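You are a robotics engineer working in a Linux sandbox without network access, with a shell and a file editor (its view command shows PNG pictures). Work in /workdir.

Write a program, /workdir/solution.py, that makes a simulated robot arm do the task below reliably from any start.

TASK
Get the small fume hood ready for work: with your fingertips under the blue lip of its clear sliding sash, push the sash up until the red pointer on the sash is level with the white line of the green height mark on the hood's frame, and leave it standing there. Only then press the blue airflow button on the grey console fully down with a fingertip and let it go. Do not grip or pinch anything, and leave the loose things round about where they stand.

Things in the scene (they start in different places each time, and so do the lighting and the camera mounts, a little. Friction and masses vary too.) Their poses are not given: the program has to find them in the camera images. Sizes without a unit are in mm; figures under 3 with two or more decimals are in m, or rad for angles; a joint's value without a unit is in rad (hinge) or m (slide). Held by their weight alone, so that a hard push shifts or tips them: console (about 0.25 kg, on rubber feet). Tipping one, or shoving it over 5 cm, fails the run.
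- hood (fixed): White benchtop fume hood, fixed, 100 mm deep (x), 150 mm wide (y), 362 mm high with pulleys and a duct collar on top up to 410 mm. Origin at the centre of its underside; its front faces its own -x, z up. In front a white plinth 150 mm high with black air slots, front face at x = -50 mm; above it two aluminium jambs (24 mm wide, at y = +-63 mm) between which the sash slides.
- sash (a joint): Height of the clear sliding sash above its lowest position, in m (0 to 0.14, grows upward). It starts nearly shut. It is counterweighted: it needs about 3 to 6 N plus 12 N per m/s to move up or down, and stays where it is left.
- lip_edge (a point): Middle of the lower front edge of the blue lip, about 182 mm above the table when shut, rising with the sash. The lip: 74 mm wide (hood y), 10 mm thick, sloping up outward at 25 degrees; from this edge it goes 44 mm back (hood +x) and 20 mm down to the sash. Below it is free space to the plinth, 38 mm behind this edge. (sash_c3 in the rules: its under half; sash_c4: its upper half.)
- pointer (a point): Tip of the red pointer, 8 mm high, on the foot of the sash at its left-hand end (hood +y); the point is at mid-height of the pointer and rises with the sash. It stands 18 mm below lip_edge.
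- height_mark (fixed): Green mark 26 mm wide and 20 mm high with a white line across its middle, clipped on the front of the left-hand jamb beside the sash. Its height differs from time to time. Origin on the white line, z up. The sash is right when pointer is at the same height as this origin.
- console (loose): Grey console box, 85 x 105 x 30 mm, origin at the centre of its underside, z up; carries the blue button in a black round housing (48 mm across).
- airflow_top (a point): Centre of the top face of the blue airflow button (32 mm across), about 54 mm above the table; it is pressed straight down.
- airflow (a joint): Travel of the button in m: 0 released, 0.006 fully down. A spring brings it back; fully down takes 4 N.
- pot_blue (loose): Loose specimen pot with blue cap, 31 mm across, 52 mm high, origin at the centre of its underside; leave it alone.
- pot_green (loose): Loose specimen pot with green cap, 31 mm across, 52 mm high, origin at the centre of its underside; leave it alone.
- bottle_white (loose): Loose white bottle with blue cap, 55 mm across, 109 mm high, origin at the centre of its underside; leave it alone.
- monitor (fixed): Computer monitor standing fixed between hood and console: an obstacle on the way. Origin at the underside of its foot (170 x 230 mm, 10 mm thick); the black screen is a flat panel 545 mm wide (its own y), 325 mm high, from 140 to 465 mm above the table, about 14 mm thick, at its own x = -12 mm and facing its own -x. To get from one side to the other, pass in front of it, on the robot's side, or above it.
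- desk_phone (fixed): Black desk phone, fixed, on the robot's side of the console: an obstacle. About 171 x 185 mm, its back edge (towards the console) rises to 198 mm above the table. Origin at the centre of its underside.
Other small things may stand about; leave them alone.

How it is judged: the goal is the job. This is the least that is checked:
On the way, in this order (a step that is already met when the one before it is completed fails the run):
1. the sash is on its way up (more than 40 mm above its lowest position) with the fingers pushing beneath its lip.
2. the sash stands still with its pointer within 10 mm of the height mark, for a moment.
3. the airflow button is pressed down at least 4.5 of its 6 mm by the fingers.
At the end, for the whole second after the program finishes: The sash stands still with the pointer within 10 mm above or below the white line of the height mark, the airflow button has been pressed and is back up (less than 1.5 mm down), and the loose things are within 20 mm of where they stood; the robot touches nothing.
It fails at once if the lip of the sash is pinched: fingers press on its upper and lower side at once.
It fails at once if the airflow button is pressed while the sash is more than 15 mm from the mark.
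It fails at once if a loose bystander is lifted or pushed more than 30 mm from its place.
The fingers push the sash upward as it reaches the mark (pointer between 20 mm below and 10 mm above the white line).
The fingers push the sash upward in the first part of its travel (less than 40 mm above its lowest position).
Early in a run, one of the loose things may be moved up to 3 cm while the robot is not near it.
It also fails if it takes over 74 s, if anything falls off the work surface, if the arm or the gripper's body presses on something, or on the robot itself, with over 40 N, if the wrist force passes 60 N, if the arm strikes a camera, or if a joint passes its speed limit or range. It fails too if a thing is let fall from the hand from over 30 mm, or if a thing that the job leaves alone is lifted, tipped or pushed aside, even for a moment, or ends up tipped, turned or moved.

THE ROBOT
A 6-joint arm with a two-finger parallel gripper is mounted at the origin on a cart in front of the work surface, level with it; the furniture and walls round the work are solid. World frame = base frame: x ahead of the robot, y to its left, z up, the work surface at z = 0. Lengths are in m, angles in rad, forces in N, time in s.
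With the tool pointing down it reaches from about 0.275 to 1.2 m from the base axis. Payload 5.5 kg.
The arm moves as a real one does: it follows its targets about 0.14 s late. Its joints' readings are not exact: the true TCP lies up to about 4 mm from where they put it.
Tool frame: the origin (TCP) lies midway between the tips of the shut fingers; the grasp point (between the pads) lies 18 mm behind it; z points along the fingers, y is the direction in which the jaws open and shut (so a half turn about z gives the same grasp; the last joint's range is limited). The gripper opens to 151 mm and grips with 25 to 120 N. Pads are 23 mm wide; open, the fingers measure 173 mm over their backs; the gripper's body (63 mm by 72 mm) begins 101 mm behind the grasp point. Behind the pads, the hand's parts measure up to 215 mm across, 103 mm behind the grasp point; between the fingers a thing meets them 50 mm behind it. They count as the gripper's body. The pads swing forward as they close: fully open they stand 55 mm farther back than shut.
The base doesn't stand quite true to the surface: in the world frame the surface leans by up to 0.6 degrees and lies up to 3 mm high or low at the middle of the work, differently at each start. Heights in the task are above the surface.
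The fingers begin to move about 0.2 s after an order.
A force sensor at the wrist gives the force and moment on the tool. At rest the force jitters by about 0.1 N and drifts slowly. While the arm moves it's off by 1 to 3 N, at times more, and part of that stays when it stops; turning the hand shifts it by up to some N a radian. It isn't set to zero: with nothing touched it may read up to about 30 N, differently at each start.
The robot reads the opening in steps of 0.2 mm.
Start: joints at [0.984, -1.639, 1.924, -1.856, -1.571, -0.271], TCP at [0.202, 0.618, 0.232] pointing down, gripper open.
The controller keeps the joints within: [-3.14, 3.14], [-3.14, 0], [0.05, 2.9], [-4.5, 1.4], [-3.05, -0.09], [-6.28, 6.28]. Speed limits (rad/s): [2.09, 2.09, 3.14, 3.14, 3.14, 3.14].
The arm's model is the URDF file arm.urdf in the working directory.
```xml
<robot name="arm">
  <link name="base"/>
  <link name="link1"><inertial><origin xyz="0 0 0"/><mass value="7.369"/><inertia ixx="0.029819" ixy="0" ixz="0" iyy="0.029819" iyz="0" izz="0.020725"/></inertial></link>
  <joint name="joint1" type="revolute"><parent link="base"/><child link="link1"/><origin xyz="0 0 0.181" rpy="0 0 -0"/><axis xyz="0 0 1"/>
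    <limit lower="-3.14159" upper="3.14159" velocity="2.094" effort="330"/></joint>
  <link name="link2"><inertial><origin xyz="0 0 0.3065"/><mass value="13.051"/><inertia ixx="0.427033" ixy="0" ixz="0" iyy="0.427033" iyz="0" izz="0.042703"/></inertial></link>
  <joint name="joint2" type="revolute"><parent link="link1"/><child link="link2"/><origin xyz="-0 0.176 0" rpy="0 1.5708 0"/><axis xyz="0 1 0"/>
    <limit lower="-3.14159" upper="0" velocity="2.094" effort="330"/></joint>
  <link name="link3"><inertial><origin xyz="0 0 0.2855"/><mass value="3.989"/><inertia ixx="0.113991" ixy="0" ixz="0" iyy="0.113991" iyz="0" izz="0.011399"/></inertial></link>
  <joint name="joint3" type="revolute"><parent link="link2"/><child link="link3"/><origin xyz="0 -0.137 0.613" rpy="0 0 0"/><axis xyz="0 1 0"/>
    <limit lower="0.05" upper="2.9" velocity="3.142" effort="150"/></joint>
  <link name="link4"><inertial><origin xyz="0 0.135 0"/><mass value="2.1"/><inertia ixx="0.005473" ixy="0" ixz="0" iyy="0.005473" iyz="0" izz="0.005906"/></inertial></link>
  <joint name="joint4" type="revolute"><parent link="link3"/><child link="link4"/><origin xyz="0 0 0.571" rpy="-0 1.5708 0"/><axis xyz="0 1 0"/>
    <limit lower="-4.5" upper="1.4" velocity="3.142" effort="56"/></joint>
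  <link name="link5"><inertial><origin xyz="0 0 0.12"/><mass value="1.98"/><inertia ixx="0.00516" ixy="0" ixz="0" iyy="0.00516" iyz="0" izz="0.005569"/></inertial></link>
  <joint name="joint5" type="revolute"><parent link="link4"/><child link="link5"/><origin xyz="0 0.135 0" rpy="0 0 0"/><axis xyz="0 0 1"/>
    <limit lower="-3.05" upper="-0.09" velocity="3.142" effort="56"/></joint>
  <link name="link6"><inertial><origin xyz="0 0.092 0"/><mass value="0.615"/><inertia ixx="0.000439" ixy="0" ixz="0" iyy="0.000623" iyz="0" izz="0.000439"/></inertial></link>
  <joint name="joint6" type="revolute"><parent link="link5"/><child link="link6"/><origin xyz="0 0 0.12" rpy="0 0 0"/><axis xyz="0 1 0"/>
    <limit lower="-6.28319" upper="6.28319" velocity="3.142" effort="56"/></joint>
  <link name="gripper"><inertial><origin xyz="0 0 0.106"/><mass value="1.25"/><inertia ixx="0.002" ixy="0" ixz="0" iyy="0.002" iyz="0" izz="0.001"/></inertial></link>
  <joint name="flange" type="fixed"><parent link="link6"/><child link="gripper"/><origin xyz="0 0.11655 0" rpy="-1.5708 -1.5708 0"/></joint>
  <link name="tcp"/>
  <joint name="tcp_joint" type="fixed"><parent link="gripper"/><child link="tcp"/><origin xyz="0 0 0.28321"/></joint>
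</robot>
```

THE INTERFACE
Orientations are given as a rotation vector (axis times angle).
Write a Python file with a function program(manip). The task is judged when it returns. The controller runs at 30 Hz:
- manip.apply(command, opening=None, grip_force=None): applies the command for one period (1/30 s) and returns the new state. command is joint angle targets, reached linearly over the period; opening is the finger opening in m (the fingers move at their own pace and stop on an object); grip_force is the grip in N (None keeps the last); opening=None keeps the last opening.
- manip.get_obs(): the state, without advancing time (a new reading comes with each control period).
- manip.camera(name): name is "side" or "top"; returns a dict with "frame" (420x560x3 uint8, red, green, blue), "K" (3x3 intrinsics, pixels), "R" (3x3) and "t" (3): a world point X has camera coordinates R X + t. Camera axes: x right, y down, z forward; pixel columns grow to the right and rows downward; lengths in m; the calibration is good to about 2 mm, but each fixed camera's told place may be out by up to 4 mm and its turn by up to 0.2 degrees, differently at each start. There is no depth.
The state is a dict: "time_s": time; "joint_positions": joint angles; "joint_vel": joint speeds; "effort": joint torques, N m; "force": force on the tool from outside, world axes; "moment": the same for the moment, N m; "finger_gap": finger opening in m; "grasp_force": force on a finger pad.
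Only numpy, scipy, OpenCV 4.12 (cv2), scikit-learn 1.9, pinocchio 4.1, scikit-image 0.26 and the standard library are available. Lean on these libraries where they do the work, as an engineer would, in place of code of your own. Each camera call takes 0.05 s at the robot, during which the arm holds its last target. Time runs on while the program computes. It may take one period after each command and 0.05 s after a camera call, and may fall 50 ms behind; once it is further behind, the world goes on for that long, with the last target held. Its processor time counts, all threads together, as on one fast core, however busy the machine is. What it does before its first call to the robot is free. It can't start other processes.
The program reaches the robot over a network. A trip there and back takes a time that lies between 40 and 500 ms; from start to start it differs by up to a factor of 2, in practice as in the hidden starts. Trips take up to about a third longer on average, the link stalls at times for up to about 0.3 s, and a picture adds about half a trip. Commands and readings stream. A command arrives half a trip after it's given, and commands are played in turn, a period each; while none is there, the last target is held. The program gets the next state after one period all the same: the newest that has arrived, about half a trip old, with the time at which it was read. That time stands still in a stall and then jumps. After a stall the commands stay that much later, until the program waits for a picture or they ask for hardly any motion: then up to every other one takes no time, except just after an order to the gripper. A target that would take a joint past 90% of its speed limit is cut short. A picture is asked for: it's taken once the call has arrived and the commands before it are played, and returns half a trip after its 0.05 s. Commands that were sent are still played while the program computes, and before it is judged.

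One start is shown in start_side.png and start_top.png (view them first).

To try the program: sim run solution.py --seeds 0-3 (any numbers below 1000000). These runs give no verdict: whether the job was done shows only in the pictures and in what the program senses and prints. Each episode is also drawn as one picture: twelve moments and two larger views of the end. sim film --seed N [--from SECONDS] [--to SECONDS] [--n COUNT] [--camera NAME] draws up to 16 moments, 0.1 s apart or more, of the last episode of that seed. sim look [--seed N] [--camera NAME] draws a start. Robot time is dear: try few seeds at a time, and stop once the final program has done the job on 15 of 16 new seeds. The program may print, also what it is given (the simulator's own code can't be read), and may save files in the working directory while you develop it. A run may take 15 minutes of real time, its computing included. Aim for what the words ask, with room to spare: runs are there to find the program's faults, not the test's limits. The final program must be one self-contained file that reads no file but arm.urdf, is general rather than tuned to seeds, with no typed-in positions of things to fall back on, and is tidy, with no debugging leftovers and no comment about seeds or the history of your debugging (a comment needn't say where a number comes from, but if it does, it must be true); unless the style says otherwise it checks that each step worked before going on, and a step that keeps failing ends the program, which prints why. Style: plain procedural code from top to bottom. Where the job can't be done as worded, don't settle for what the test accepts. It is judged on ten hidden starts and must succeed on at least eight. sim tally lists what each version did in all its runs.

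View /workdir/start_side.png

View /workdir/start_top.png

```bash
cd /workdir; ls -la; sim --help; sim run --help; sim look --help; sim film --help; nproc
```

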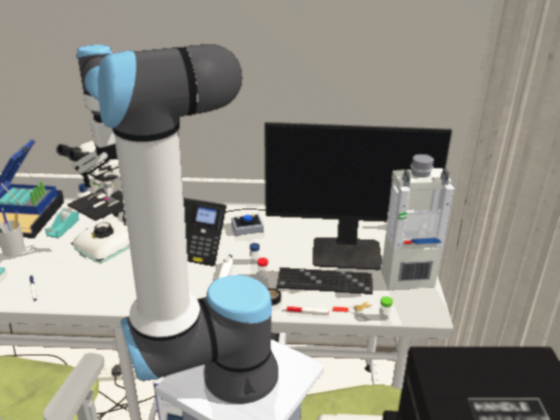

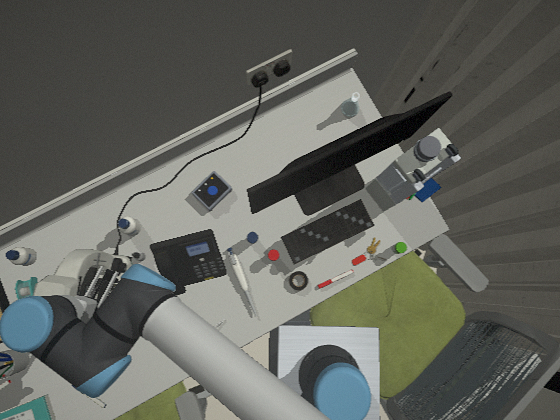

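```text
total 676
drwxr-xr-x  3 agent agent   4096 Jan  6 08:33 .
drwxr-xr-x 23 root  root    4096 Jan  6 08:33 ..
-rw-r--r--  1 agent agent   2863 Jan  1  1970 arm.urdf
drwxr-xr-x  2 agent agent   4096 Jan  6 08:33 pics
-rw-r--r--  1 agent agent 267110 Jan  1  1970 start_side.png
-rw-r--r--  1 agent agent 402188 Jan  1  1970 start_top.png
usage: sim [-h] {run,look,film,tally} ...

positional arguments:
  {run,look,film,tally}

options:
  -h, --help            show this help message and exit
usage: sim run [-h] [--seeds SEEDS] [--film] program

positional arguments:
  program

options:
  -h, --help     show this help message and exit
  --seeds SEEDS
  --film
usage: sim look [-h] [--seed SEED] [--camera CAMERA]

options:
  -h, --help       show this help message and exit
  --seed SEED
  --camera CAMERA
usage: sim film [-h] [--seed SEED] [--from START] [--to STOP] [--n N]
                [--camera CAMERA]

options:
  -h, --help       show this help message and exit
  --seed SEED
  --from START
  --to STOP
  --n N
  --camera CAMERA
4
```

```bash
cd /workdir; for s in 0 1 2 3; do sim look --seed $s; done; ls pics; python -c "import cv2,pinocchio,matplotlib; print('ok')"
```

```text
picture: /workdir/pics/look_1.png
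picture: /workdir/pics/look_2.png
picture: /workdir/pics/look_3.png
picture: /workdir/pics/look_4.png
look_1.png
look_2.png
look_3.png
look_4.png
Traceback (most recent call last):
  File "<string>", line 1, in <module>
    import cv2,pinocchio,matplotlib; print('ok')
    ^^^^^^^^^^^^^^^^^^^^^^^^^^^^^^^
ModuleNotFoundError: No module named 'matplotlib'
```

View /workdir/pics/look_1.png

View /workdir/pics/look_2.png

View /workdir/pics/look_3.png

View /workdir/pics/look_4.png

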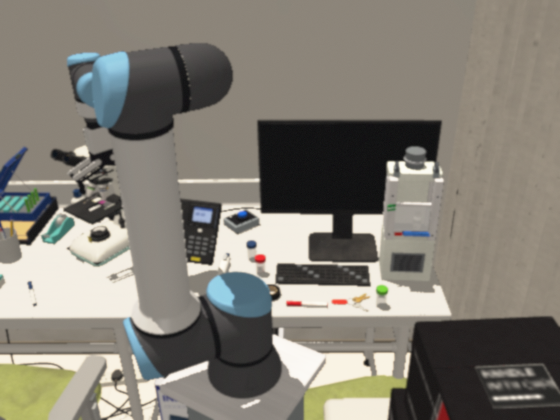

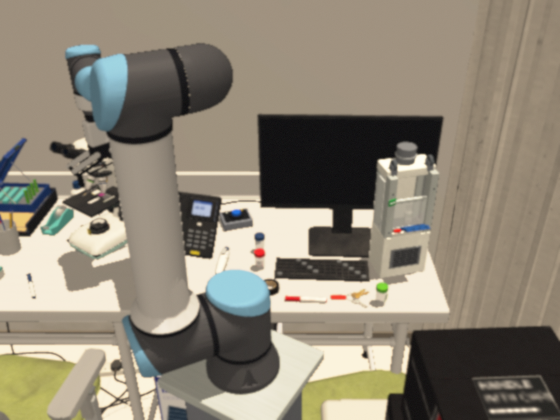

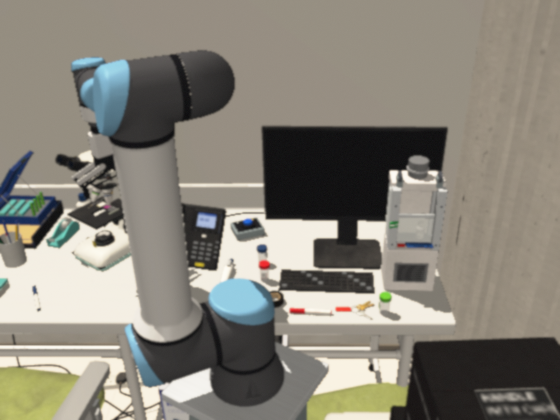

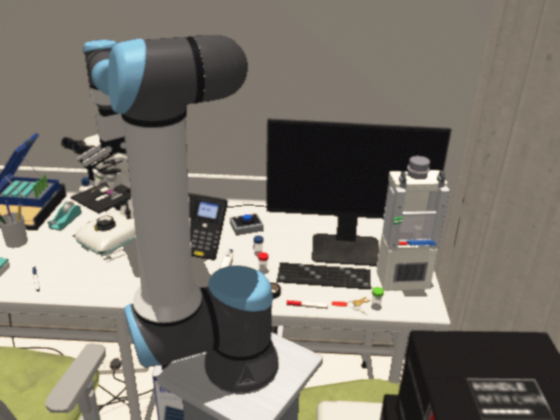

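```bash
cd /workdir; mkdir -p data; cat > grab.py <<'E'
import numpy as np, time, pickle, os
def program(manip):
    o=manip.get_obs(); print(o)
    d={}
    for n in ("side","top"):
        d[n]=[]
        for i in range(2):
            d[n].append(manip.camera(n)); print(manip.get_obs()["time_s"])
    d["obs"]=o
    k=len(os.listdir("data"))
    name="data/g_%d.pkl"%int(time.time()*1000)
    pickle.dump(d,open(name,"wb")); print(name)
    for n in ("side","top"):
        c=d[n][0]; print(c["K"],c["R"],-c["R"].T@c["t"])
E
sim run grab.py --seeds 0-5; ls data pics
```

```text
seed 0: ran (1.97 s)
  peaks (forces smoothed over 0.04 s; joint_speed as a share of its limit): {'wrist_N': 0.03, 'joint_speed': 0.0}
  printed:
    {'time_s': 0.0, 'joint_positions': array([ 0.98399805, -1.63870086,  1.9242037 , -1.85629949, -1.57079954,
           -0.27100518]), 'joint_vel': array([ 3.94036499e-04, -2.36840498e-04, -1.21902445e-03, -3.94880655e-04,
           -8.51275455e-04, -1.95957886e-05]), 'effort': array([ 1.65096579e-02, -4.06723050e+01, -4.71775109e+01, -4.53948362e+00,
           -8.98505953e-03,  2.10334468e-03]), 'force': array([  4.32894223,   8.35204943, -13.99171231]), 'moment': array([ 0.20647731, -0.25927081, -0.08971838]), 'grasp_force': 0.0, 'finger_gap': 0.150724}
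    0.125
    0.2667
    0.475
    0.6167
    data/g_1799224542589.pkl
    [[576.13087444   0.         279.62297171]
     [  0.         576.13087444 209.46878874]
     [  0.           0.           1.        ]] [[ 0.50726271 -0.86146353 -0.02377259]
     [-0.4465629  -0.23916051 -0.86219709]
     [ 0.73706589  0.44797639 -0.50601486]] [-0.86475932 -0.63997224  1.09850004]
    [[462.3619789    0.         277.04717937]
     [  0.         462.3619789  205.4916281 ]
     [  0.           0.           1.        ]] [[ 0.00405896 -0.99986961  0.0156297 ]
     [-0.98857051 -0.00636762 -0.15062467]
     [ 0.15070455 -0.01483968 -0.98846746]] [0.29290365 0.2221989  1.47850916]
seed 1: ran (1.78 s)
  peaks (forces smoothed over 0.04 s; joint_speed as a share of its limit): {'wrist_N': 0.04, 'joint_speed': 0.0}
  printed:
    {'time_s': 0.0, 'joint_positions': array([ 0.9840004 , -1.63869859,  1.92420033, -1.85630178, -1.57079881,
           -0.27099889]), 'joint_vel': array([-0.00016036,  0.00013994, -0.00115603,  0.0003449 ,  0.0007055 ,
            0.00097648]), 'effort': array([-4.50224971e-01, -3.98855413e+01, -4.73208605e+01, -4.56800131e+00,
           -1.37429423e-02,  5.02466156e-03]), 'force': array([ 1.25255021, -7.93956346, -3.60734006]), 'moment': array([-0.07835027,  0.03527568, -0.08832984]), 'grasp_force': 0.0, 'finger_gap': 0.150724}
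    0.0917
    0.2083
    0.3417
    0.4583
    data/g_1799224542240.pkl
    [[576.13087444   0.         279.62297171]
     [  0.         576.13087444 209.46878874]
     [  0.           0.           1.        ]] [[ 0.51057799 -0.85975084 -0.01177285]
     [-0.46507863 -0.26462701 -0.84479253]
     [ 0.72319567  0.43680777 -0.53496447]] [-0.83807127 -0.62802803  1.13442388]
    [[462.3619789    0.         277.04717937]
     [  0.         462.3619789  205.4916281 ]
     [  0.           0.           1.        ]] [[-0.01901683 -0.99950375  0.02511222]
     [-0.9928144   0.01590971 -0.11860204]
     [ 0.11814366 -0.02718721 -0.99262427]] [0.30709748 0.21978895 1.47403801]
seed 2: ran (1.99 s)
  peaks (forces smoothed over 0.04 s; joint_speed as a share of its limit): {'wrist_N': 0.04, 'joint_speed': 0.0}
  printed:
    {'time_s': 0.0, 'joint_positions': array([ 0.98400366, -1.63869853,  1.92420199, -1.85629958, -1.57080144,
           -0.27099694]), 'joint_vel': array([-2.00591761e-04, -5.38286514e-04, -8.16771041e-05,  1.19632299e-03,
           -3.18411562e-04, -5.94543550e-04]), 'effort': array([ 1.29081728e-01, -4.08695565e+01, -4.71426813e+01, -4.53355977e+00,
           -5.72389886e-03, -4.00398925e-03]), 'force': array([ -0.32337932,  -3.04412221, -12.00127119]), 'moment': array([ 0.09876707,  0.16713175, -0.0434435 ]), 'grasp_force': 0.0, 'finger_gap': 0.150724}
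    0.225
    0.3583
    0.5083
    0.65
    data/g_1799224543983.pkl
    [[576.13087444   0.         279.62297171]
     [  0.         576.13087444 209.46878874]
     [  0.           0.           1.        ]] [[ 0.52232879 -0.85240172 -0.02416497]
     [-0.43828746 -0.24404665 -0.86506955]
     [ 0.73148939  0.46244194 -0.50106958]] [-0.84485736 -0.64265663  1.10920168]
    [[462.3619789    0.         277.04717937]
     [  0.         462.3619789  205.4916281 ]
     [  0.           0.           1.        ]] [[-0.02888703 -0.9995703   0.00497551]
     [-0.98862144  0.02783479 -0.1478272 ]
     [ 0.14762519 -0.00918918 -0.98900069]] [0.27677827 0.20201387 1.49850702]
seed 3: ran (1.81 s)
  peaks (forces smoothed over 0.04 s; joint_speed as a share of its limit): {'wrist_N': 0.03, 'joint_speed': 0.0}
  printed:
    {'time_s': 0.0, 'joint_positions': array([ 0.98400113, -1.63869896,  1.92419943, -1.85629987, -1.57079567,
           -0.27100001]), 'joint_vel': array([-0.00031295,  0.00052054,  0.00013541,  0.00032678, -0.00036023,
           -0.00078112]), 'effort': array([ 5.28097402e-01, -4.09735862e+01, -4.71252177e+01, -4.52348326e+00,
            2.51443243e-02, -6.67418041e-04]), 'force': array([ 3.9353156 , -0.02301799,  0.35345635]), 'moment': array([-0.00642225, -0.05018083, -0.02194015]), 'grasp_force': 0.0, 'finger_gap': 0.150724}
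    0.1
    0.2333
    0.3667
    0.4833
    data/g_1799224542401.pkl
    [[576.13087444   0.         279.62297171]
     [  0.         576.13087444 209.46878874]
     [  0.           0.           1.        ]] [[ 0.53765    -0.84264252  0.02976683]
     [-0.41193032 -0.29330912 -0.86271848]
     [ 0.73569415  0.45157873 -0.50480765]] [-0.87625974 -0.64146251  1.09604398]
    [[462.3619789    0.         277.04717937]
     [  0.         462.3619789  205.4916281 ]
     [  0.           0.           1.        ]] [[-0.01257526 -0.99986796  0.01029189]
     [-0.98955403  0.01096594 -0.1437448 ]
     [ 0.14361296 -0.01199201 -0.98956127]] [0.28008128 0.20756589 1.49044221]
seed 4: ran (1.86 s)
  peaks (forces smoothed over 0.04 s; joint_speed as a share of its limit): {'wrist_N': 0.03, 'joint_speed': 0.0}
  printed:
    {'time_s': 0.0, 'joint_positions': array([ 0.98400089, -1.63869858,  1.92420128, -1.85629795, -1.57079833,
           -0.27100022]), 'joint_vel': array([ 0.00013074,  0.00026201, -0.00056773, -0.00045336, -0.00092128,
            0.00028208]), 'effort': array([-3.26216687e-01, -3.99195085e+01, -4.73227132e+01, -4.56664113e+00,
           -1.53955711e-02, -2.99123211e-03]), 'force': array([-9.78595509, -0.8119328 , -2.96386647]), 'moment': array([ 0.00878681,  0.30621602, -0.09511398]), 'grasp_force': 0.0, 'finger_gap': 0.150724}
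    0.1167
    0.25
    0.375
    0.525
    data/g_1799224548632.pkl
    [[576.13087444   0.         279.62297171]
     [  0.         576.13087444 209.46878874]
     [  0.           0.           1.        ]] [[ 0.52003305 -0.85396406  0.01763561]
     [-0.43413036 -0.2820382  -0.85556139]
     [ 0.73559259  0.43726404 -0.51740091]] [-0.85167074 -0.6246941   1.13591131]
    [[462.3619789    0.         277.04717937]
     [  0.         462.3619789  205.4916281 ]
     [  0.           0.           1.        ]] [[-0.03115924 -0.99919847  0.02513019]
     [-0.98867243  0.02711832 -0.14761917]
     [ 0.14681936 -0.02944523 -0.98872496]] [0.30532283 0.22007559 1.47415424]
seed 5: ran (1.93 s)
  peaks (forces smoothed over 0.04 s; joint_speed as a share of its limit): {'wrist_N': 0.03, 'joint_speed': 0.0}
  printed:
    {'time_s': 0.0, 'joint_positions': array([ 0.9840014 , -1.63870119,  1.92420045, -1.85630344, -1.5707979 ,
           -0.2710032 ]), 'joint_vel': array([ 7.03472082e-04,  1.30661732e-03, -1.55293059e-04, -1.19485307e-03,
            7.89340303e-04, -3.76023357e-05]), 'effort': array([ 3.58096951e-02, -4.09090451e+01, -4.71450286e+01, -4.52785071e+00,
           -1.98315244e-02,  2.59082797e-03]), 'force': array([ 1.92445919, -9.82849649, -1.91698551]), 'moment': array([-0.59627176, -0.1972545 ,  0.40125724]), 'grasp_force': 0.0, 'finger_gap': 0.150724}
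    0.0917
    0.3667
    0.4833
    0.6167
    data/g_1799224548546.pkl
    [[576.13087444   0.         279.62297171]
     [  0.         576.13087444 209.46878874]
     [  0.           0.           1.        ]] [[ 0.53237524 -0.84609992 -0.02629685]
     [-0.44374626 -0.25248579 -0.85984893]
     [ 0.72087853  0.46943141 -0.50987086]] [-0.83516363 -0.64813017  1.10013464]
    [[462.3619789    0.         277.04717937]
     [  0.         462.3619789  205.4916281 ]
     [  0.           0.           1.        ]] [[-0.01833346 -0.9997686   0.01125295]
     [-0.98732412  0.01632829 -0.15787485]
     [ 0.15765457 -0.0140047  -0.98739501]] [0.27074813 0.20514276 1.49896034]
6 run
data:
g_1799224542240.pkl
g_1799224542401.pkl
g_1799224542589.pkl
g_1799224543983.pkl
g_1799224548546.pkl
g_1799224548632.pkl

pics:
look_1.png
look_2.png
look_3.png
look_4.png
```

```bash
cd /workdir; cd data; mv g_1799224542589.pkl s0.pkl; mv g_1799224542240.pkl s1.pkl; mv g_1799224543983.pkl s2.pkl; mv g_1799224542401.pkl s3.pkl; mv g_1799224548632.pkl s4.pkl; mv g_1799224548546.pkl s5.pkl; cd ..
cat > crops.py <<'E'
import pickle,cv2,numpy as np
rows=[];tops=[];T=[]
for s in range(6):
    d=pickle.load(open(f"data/s{s}.pkl","rb"))
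    f=d["side"][0]["frame"]; rows.append(cv2.resize(f[140:300,365:465],None,fx=5,fy=5,interpolation=cv2.INTER_CUBIC))
    g=d["top"][0]["frame"]; tops.append(cv2.resize(g[110:240,360:490],None,fx=4,fy=4,interpolation=cv2.INTER_CUBIC)); T.append(g)
    print(np.std(f.astype(float)-d["side"][1]["frame"]),np.std(g.astype(float)-d["top"][1]["frame"]))
m=lambda r:np.vstack([np.hstack(r[:3]),np.hstack(r[3:])])[:,:,::-1]
cv2.imwrite("a.png",m(rows));cv2.imwrite("b.png",m(tops));cv2.imwrite("c.png",m(T))
E
python crops.py
```

View /workdir/a.png

View /workdir/b.png

View /workdir/c.png

```text
0.9417740210861323 3.3252384511118156
0.923814779794081 3.5072903178519077
0.9347412527586677 3.3868210554195275
0.9669578942105505 3.416238647664319
0.8961552534134313 3.466287053629808
1.0954668587267833 3.568468670192143
```

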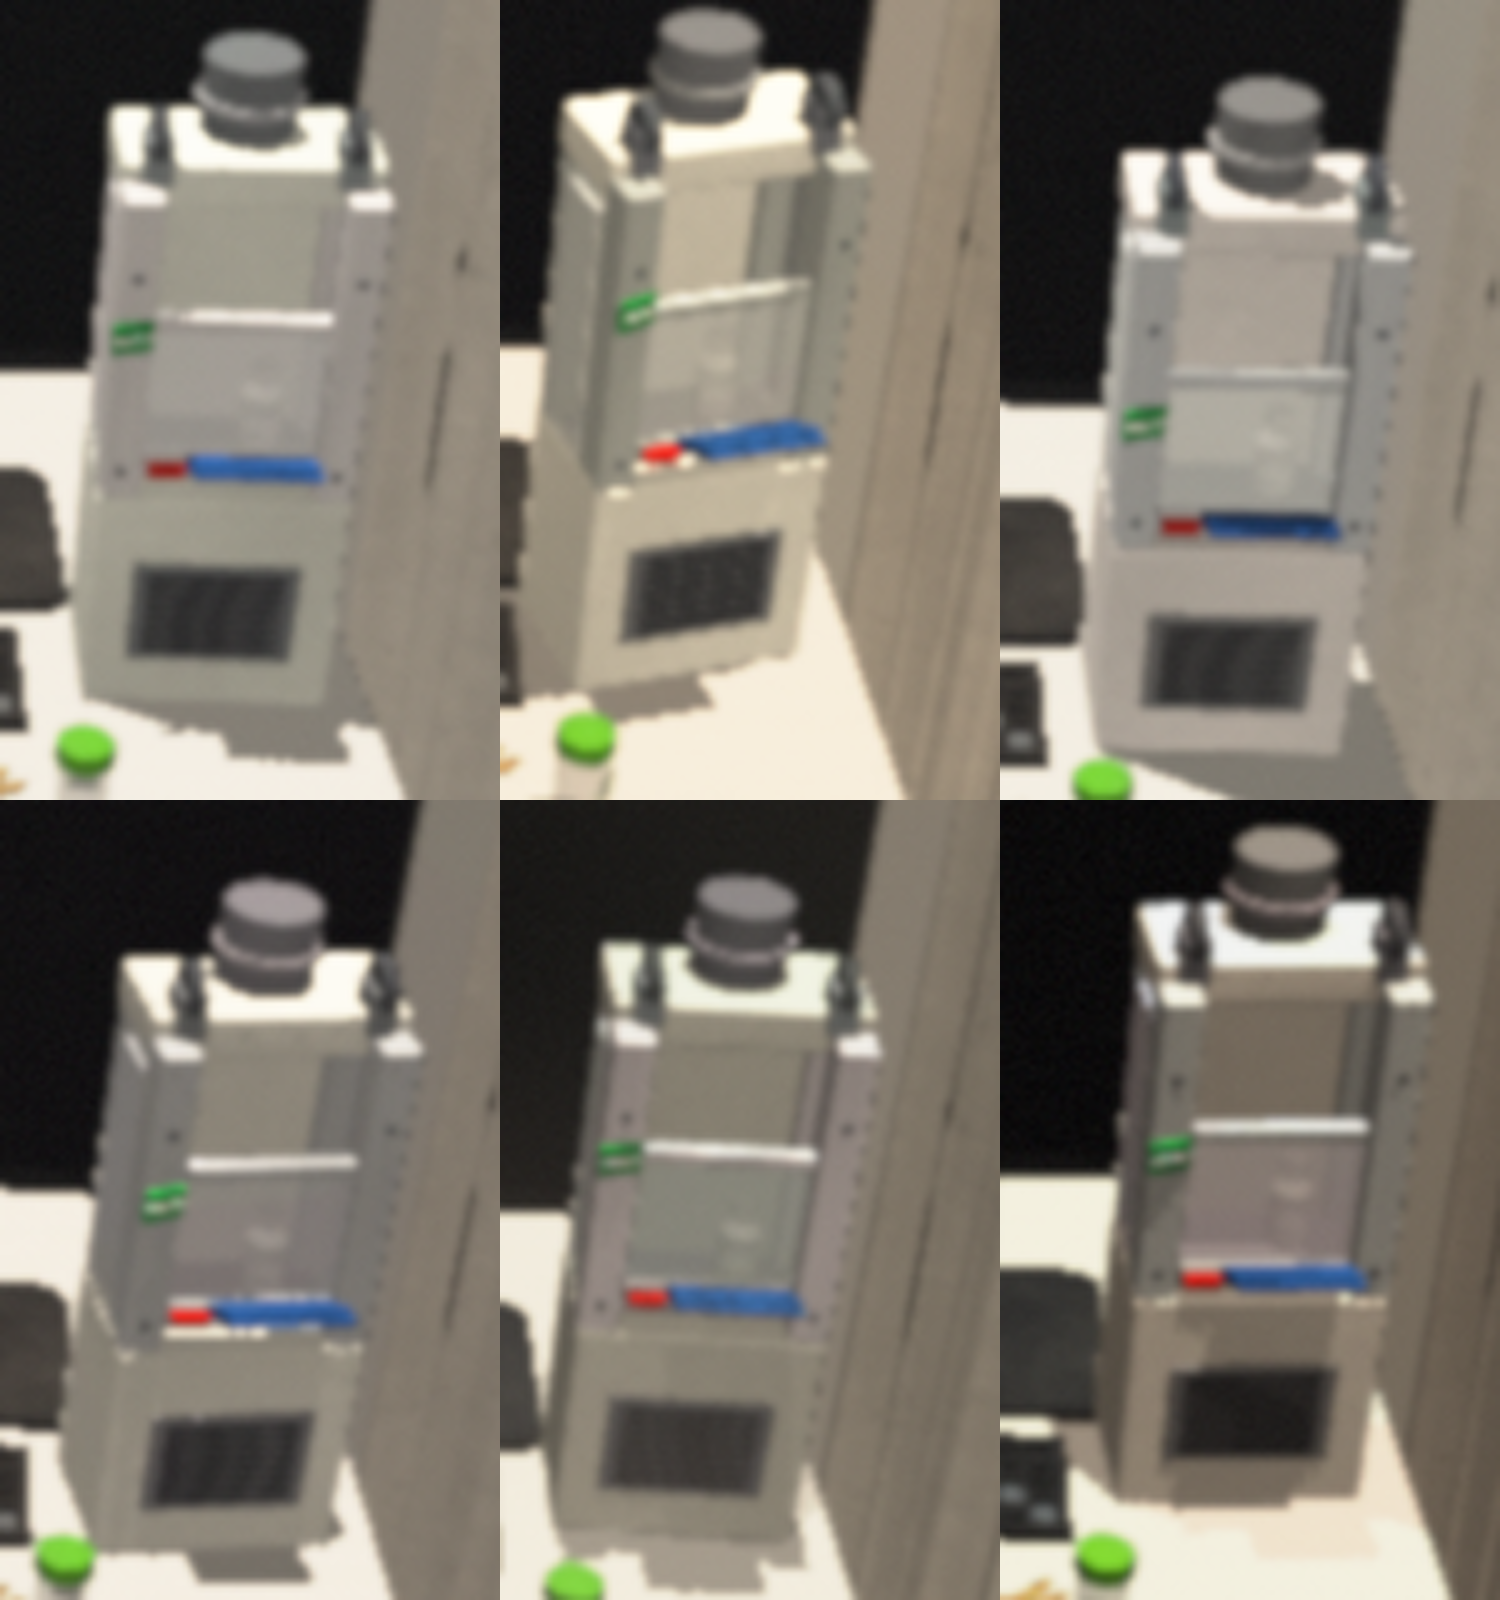

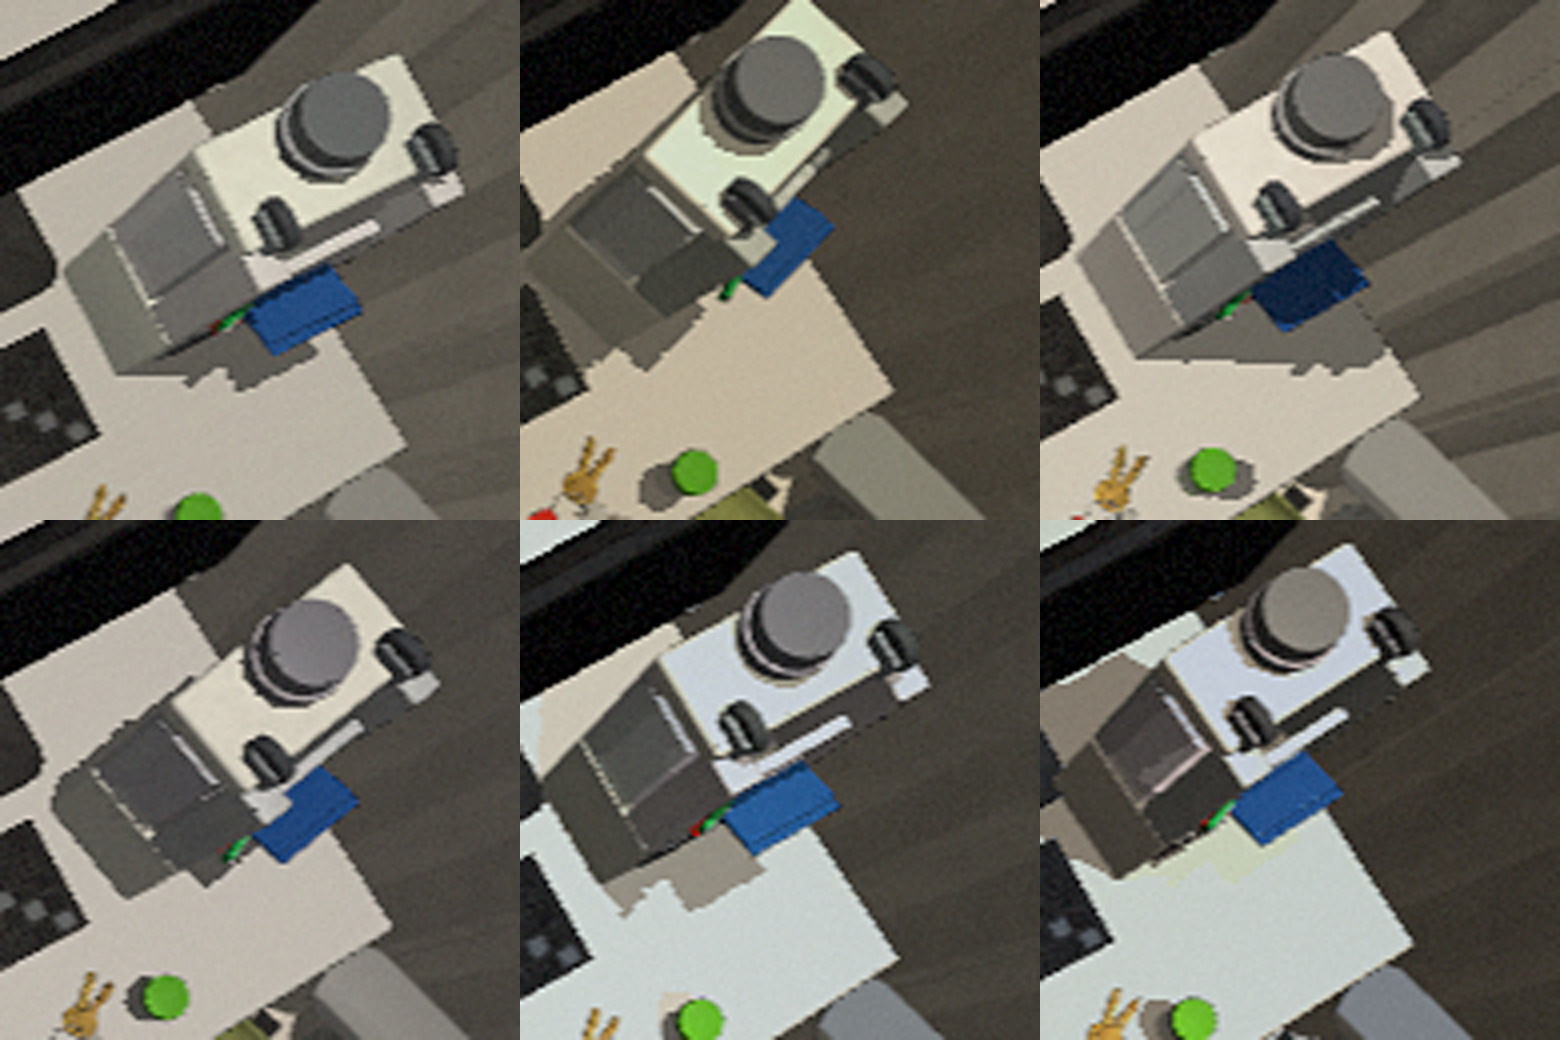

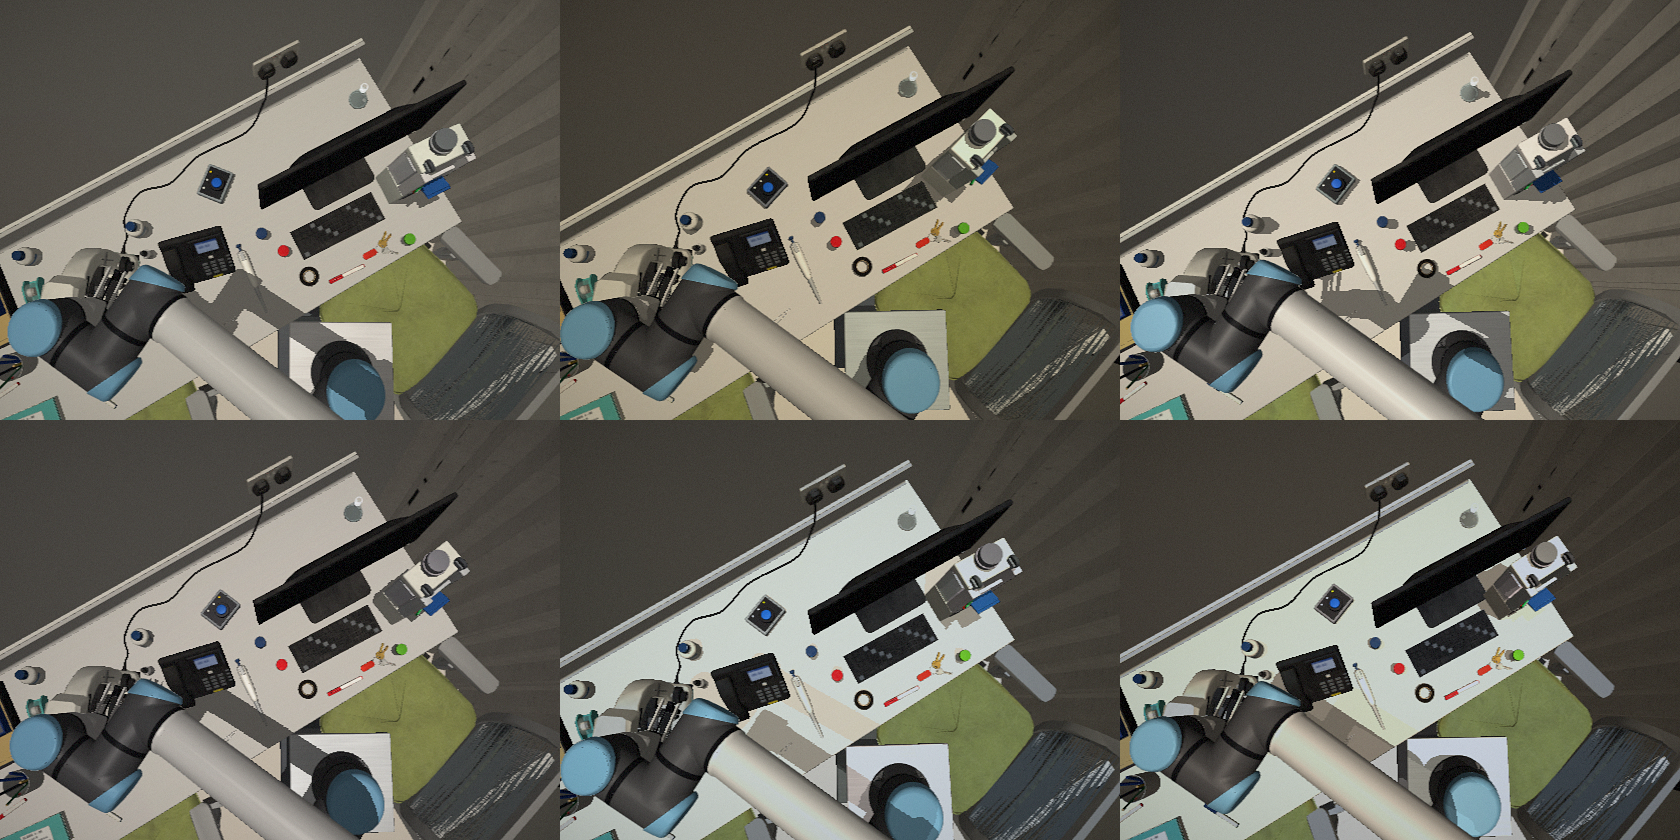

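```bash
cd /workdir; cat > geo.py <<'E'
import pickle,cv2,numpy as np
np.set_printoptions(precision=3,suppress=True)
def ray(c,u):
    o=-c["R"].T@c["t"]; d=c["R"].T@np.linalg.solve(c["K"],[u[0],u[1],1]); return o,d/np.linalg.norm(d)
def bp(c,u,z):
    o,d=ray(c,u); return o+d*(z-o[2])/d[2]
def pr(c,X):
    p=(np.atleast_2d(X)@c["R"].T+c["t"])@c["K"].T; return p[:,:2]/p[:,2:]
if __name__=="__main__":
  d=pickle.load(open("data/s0.pkl","rb")); t=d["top"][0]; s=d["side"][0]
  for n,u,z in [("lipL",(428.5,198.5),.182),("lipR",(450,187.5),.182),("button",(216,183),.054),("monL",(259,186),.465),("monR",(466,82),.465),("green",(409,239),.052),("tabcorner",(461,221),0),("tabfar",(360,60),0),("phone",(222,227),.198),("phone",(160,243),.198),("bluepot",(262,233),.052),("chair",(480,265),0)]:
    print(n,bp(t,u,z))
  # ortho views
  for z in (0,):
    xs=np.arange(1.2,-0.6,-.002); ys=np.arange(1.0,-0.9,-.002)
    X,Y=np.meshgrid(xs,ys,indexing="ij"); P=np.stack([X,Y,0*X+z],-1).reshape(-1,3)
    uv=pr(t,P).reshape(*X.shape,2).astype(np.float32)
    im=cv2.remap(t["frame"],uv[...,0],uv[...,1],cv2.INTER_CUBIC)[:,:,::-1].copy()
    for v in np.arange(-.8,1.2,.2):
        r=int((1.2-v)/.002); cv2.line(im,(0,r),(2000,r),(0,255,255),1); cv2.putText(im,"%.1f"%v,(0,r),0,.5,(0,255,255))
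        r=int((1.0-v)/.002); cv2.line(im,(r,0),(r,2000),(0,255,255),1); cv2.putText(im,"%.1f"%v,(r,15),0,.5,(0,255,255))
    cv2.imwrite("a.png",im)
  cv2.imwrite("b.png",cv2.resize(s["frame"][:,:,::-1],None,fx=2.5,fy=2.5,interpolation=cv2.INTER_CUBIC))
E
python geo.py; ls pics/run run 2>/dev/null; find . -name "*.png" | head -30
```

View /workdir/a.png

View /workdir/b.png

```text
lipL [ 0.514 -0.23   0.182]
lipR [ 0.546 -0.294  0.182]
button [0.58  0.392 0.054]
monL [0.491 0.247 0.465]
monR [ 0.741 -0.232  0.465]
green [ 0.408 -0.209  0.052]
tabcorner [ 0.471 -0.396  0.   ]
tabfar [ 1.022 -0.081 -0.   ]
phone [0.427 0.356 0.198]
phone [0.381 0.525 0.198]
bluepot [0.424 0.247 0.052]
chair [ 0.33  -0.449  0.   ]
./start_side.png
./a.png
./c.png
./pics/look_4.png
./pics/look_3.png
./pics/look_1.png
./pics/look_2.png
./start_top.png
./b.png
```

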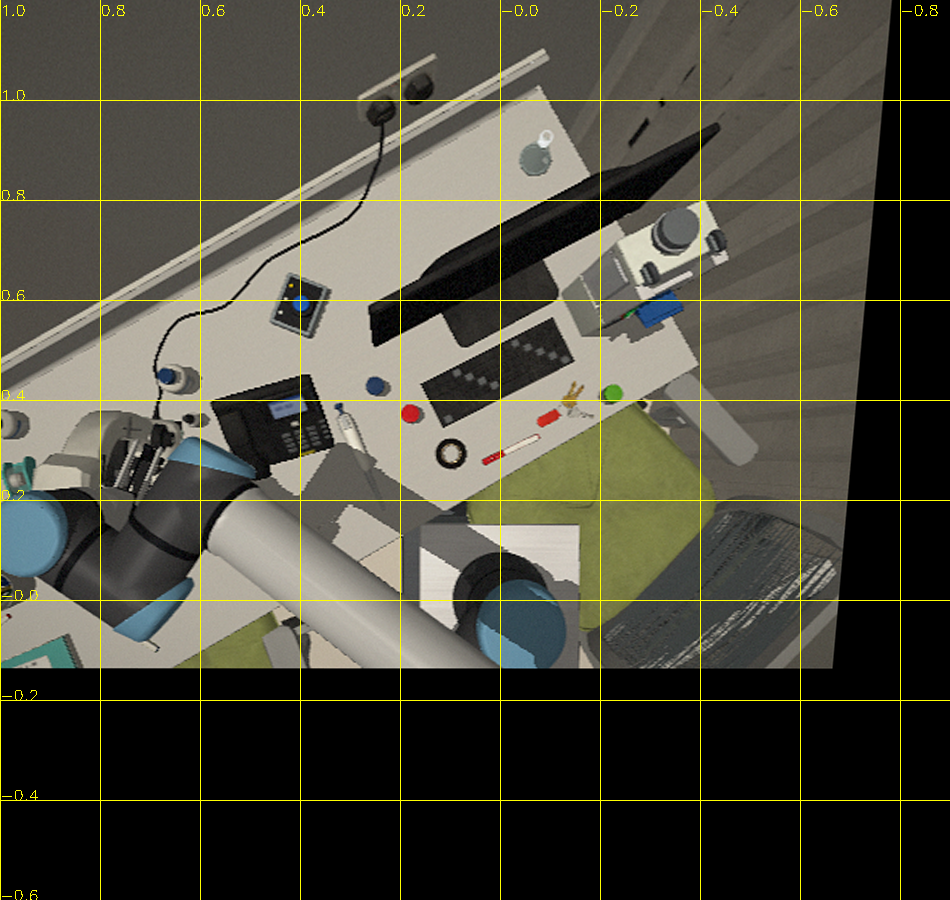

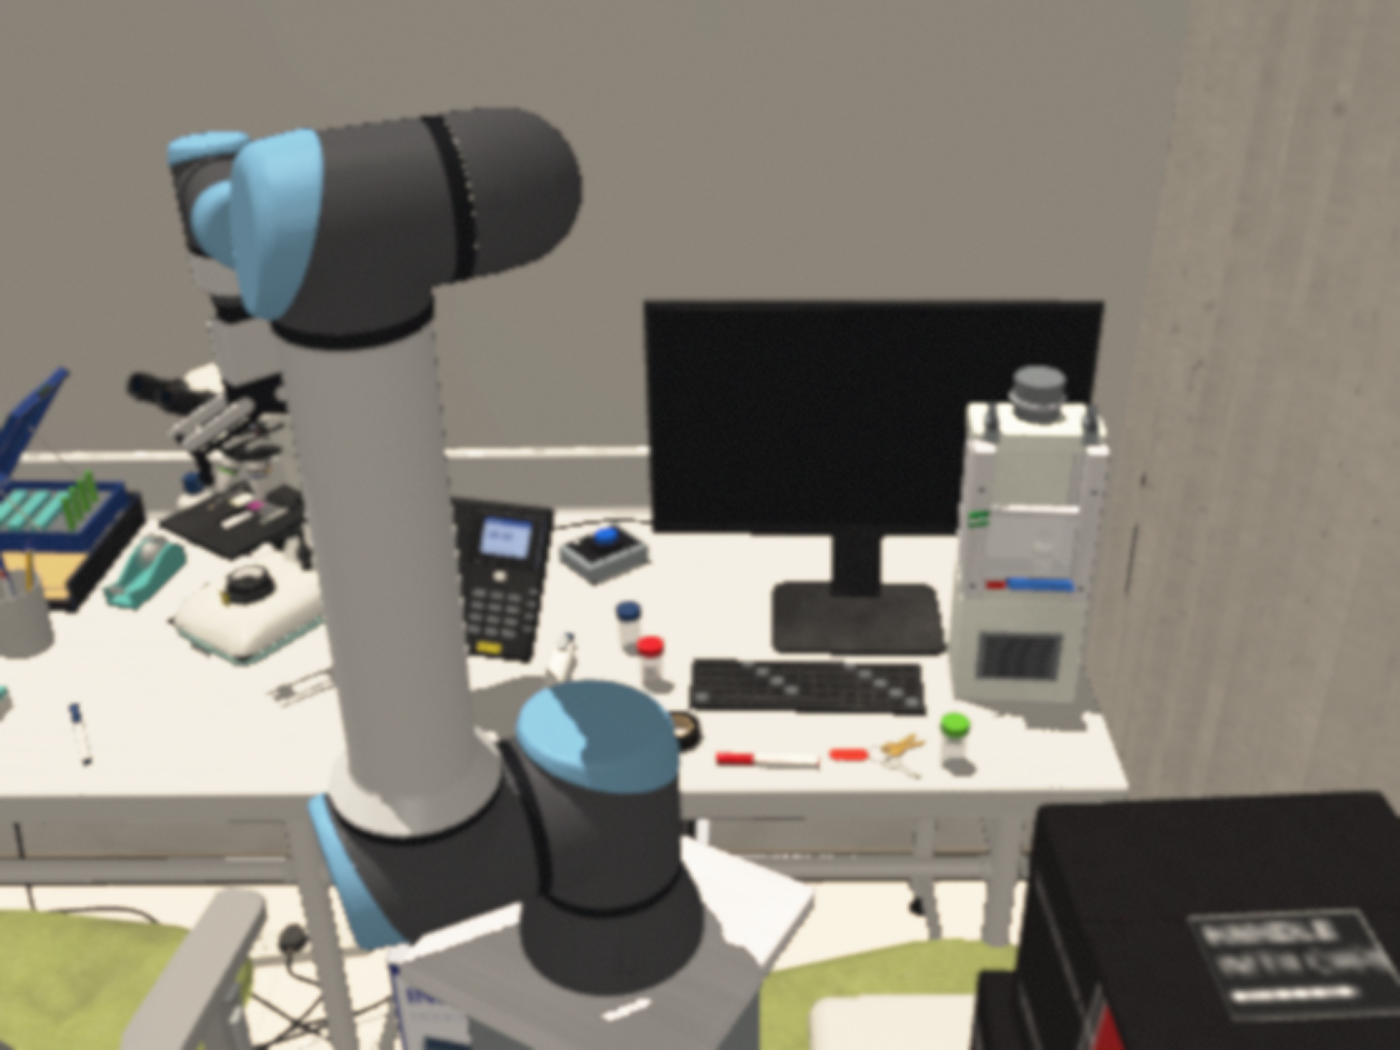

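```bash
cd /workdir; sim look --seed 0 --camera foo; sim film --seed 0 --n 2; cat > st.py <<'E'
from geo import *
D=[pickle.load(open(f"data/s{s}.pkl","rb")) for s in range(6)]
t=D[0]["top"][0]; s=D[0]["side"][0]
def tri(cs,us):
    A=0;b=0
    for c,u in zip(cs,us):
        o,d=ray(c,u);M=np.eye(3)-np.outer(d,d);A=A+M;b=b+M@o
    X=np.linalg.solve(A,b); return X,np.array([np.linalg.norm(pr(c,X)-u) for c,u in zip(cs,us)])
ims=[np.mean([x["frame"] for x in d["top"]],0).astype(np.uint8) for d in D]
cv2.imwrite("a.png",cv2.resize(cv2.convertScaleAbs(ims[0][:,280:,::-1],alpha=2),None,fx=3.3,fy=3.3,interpolation=cv2.INTER_CUBIC))
# plane sweep in height
g=[cv2.cvtColor(i,cv2.COLOR_RGB2GRAY).astype(np.float32) for i in ims]
for u in [(500,272),(470,240),(530,375),(505,400),(545,365),(490,305),(530,308),(470,370),(410,400),(440,350),(465,290),(390,325),(420,85),(530,270)]:
    sc=[];zs=np.arange(-.8,.8,.02)
    U=np.stack(np.meshgrid(np.arange(-12,13)+u[0],np.arange(-12,13)+u[1]),-1).reshape(-1,2)
    for z in zs:
        X=np.array([bp(t,x,z) for x in U]);P=[]
        for d,im in zip(D,g):
            uv=pr(d["top"][0],X).astype(np.float32);p=cv2.remap(im,uv[:,:1],uv[:,1:],cv2.INTER_LINEAR,borderMode=cv2.BORDER_REPLICATE).ravel();p=(p-p.mean())/p.std();P.append(p)
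        sc.append(np.mean(np.corrcoef(P)))
    z=zs[np.argmax(sc)];print(u,bp(t,u,z),round(max(sc),2))
E
python st.py
```

View /workdir/a.png

```text
picture: /workdir/pics/part_0_0.png
(500, 272) [ 0.307 -0.472  0.08 ] 0.9
(470, 240) [ 0.381 -0.265  0.36 ] 0.92
(530, 375) [ 0.034 -0.475  0.2  ] 0.55
(505, 400) [-0.034 -0.413  0.18 ] 0.6
(545, 365) [ 0.064 -0.506  0.22 ] 0.57
(490, 305) [ 0.203 -0.492 -0.04 ] 0.68
(530, 308) [ 0.207 -0.511  0.16 ] 0.56
(470, 370) [ 0.028 -0.356  0.1  ] 0.52
(410, 400) [-0.07  -0.197  0.04 ] 0.75
(440, 350) [ 0.068 -0.308  0.   ] 0.93
(465, 290) [ 0.25  -0.413 -0.04 ] 0.92
(390, 325) [ 0.157 -0.119  0.14 ] 0.56
(420, 85) [ 0.925 -0.276  0.02 ] 0.71
(530, 270) [ 0.314 -0.587  0.04 ] 0.17
refused: cameras: side, top
```

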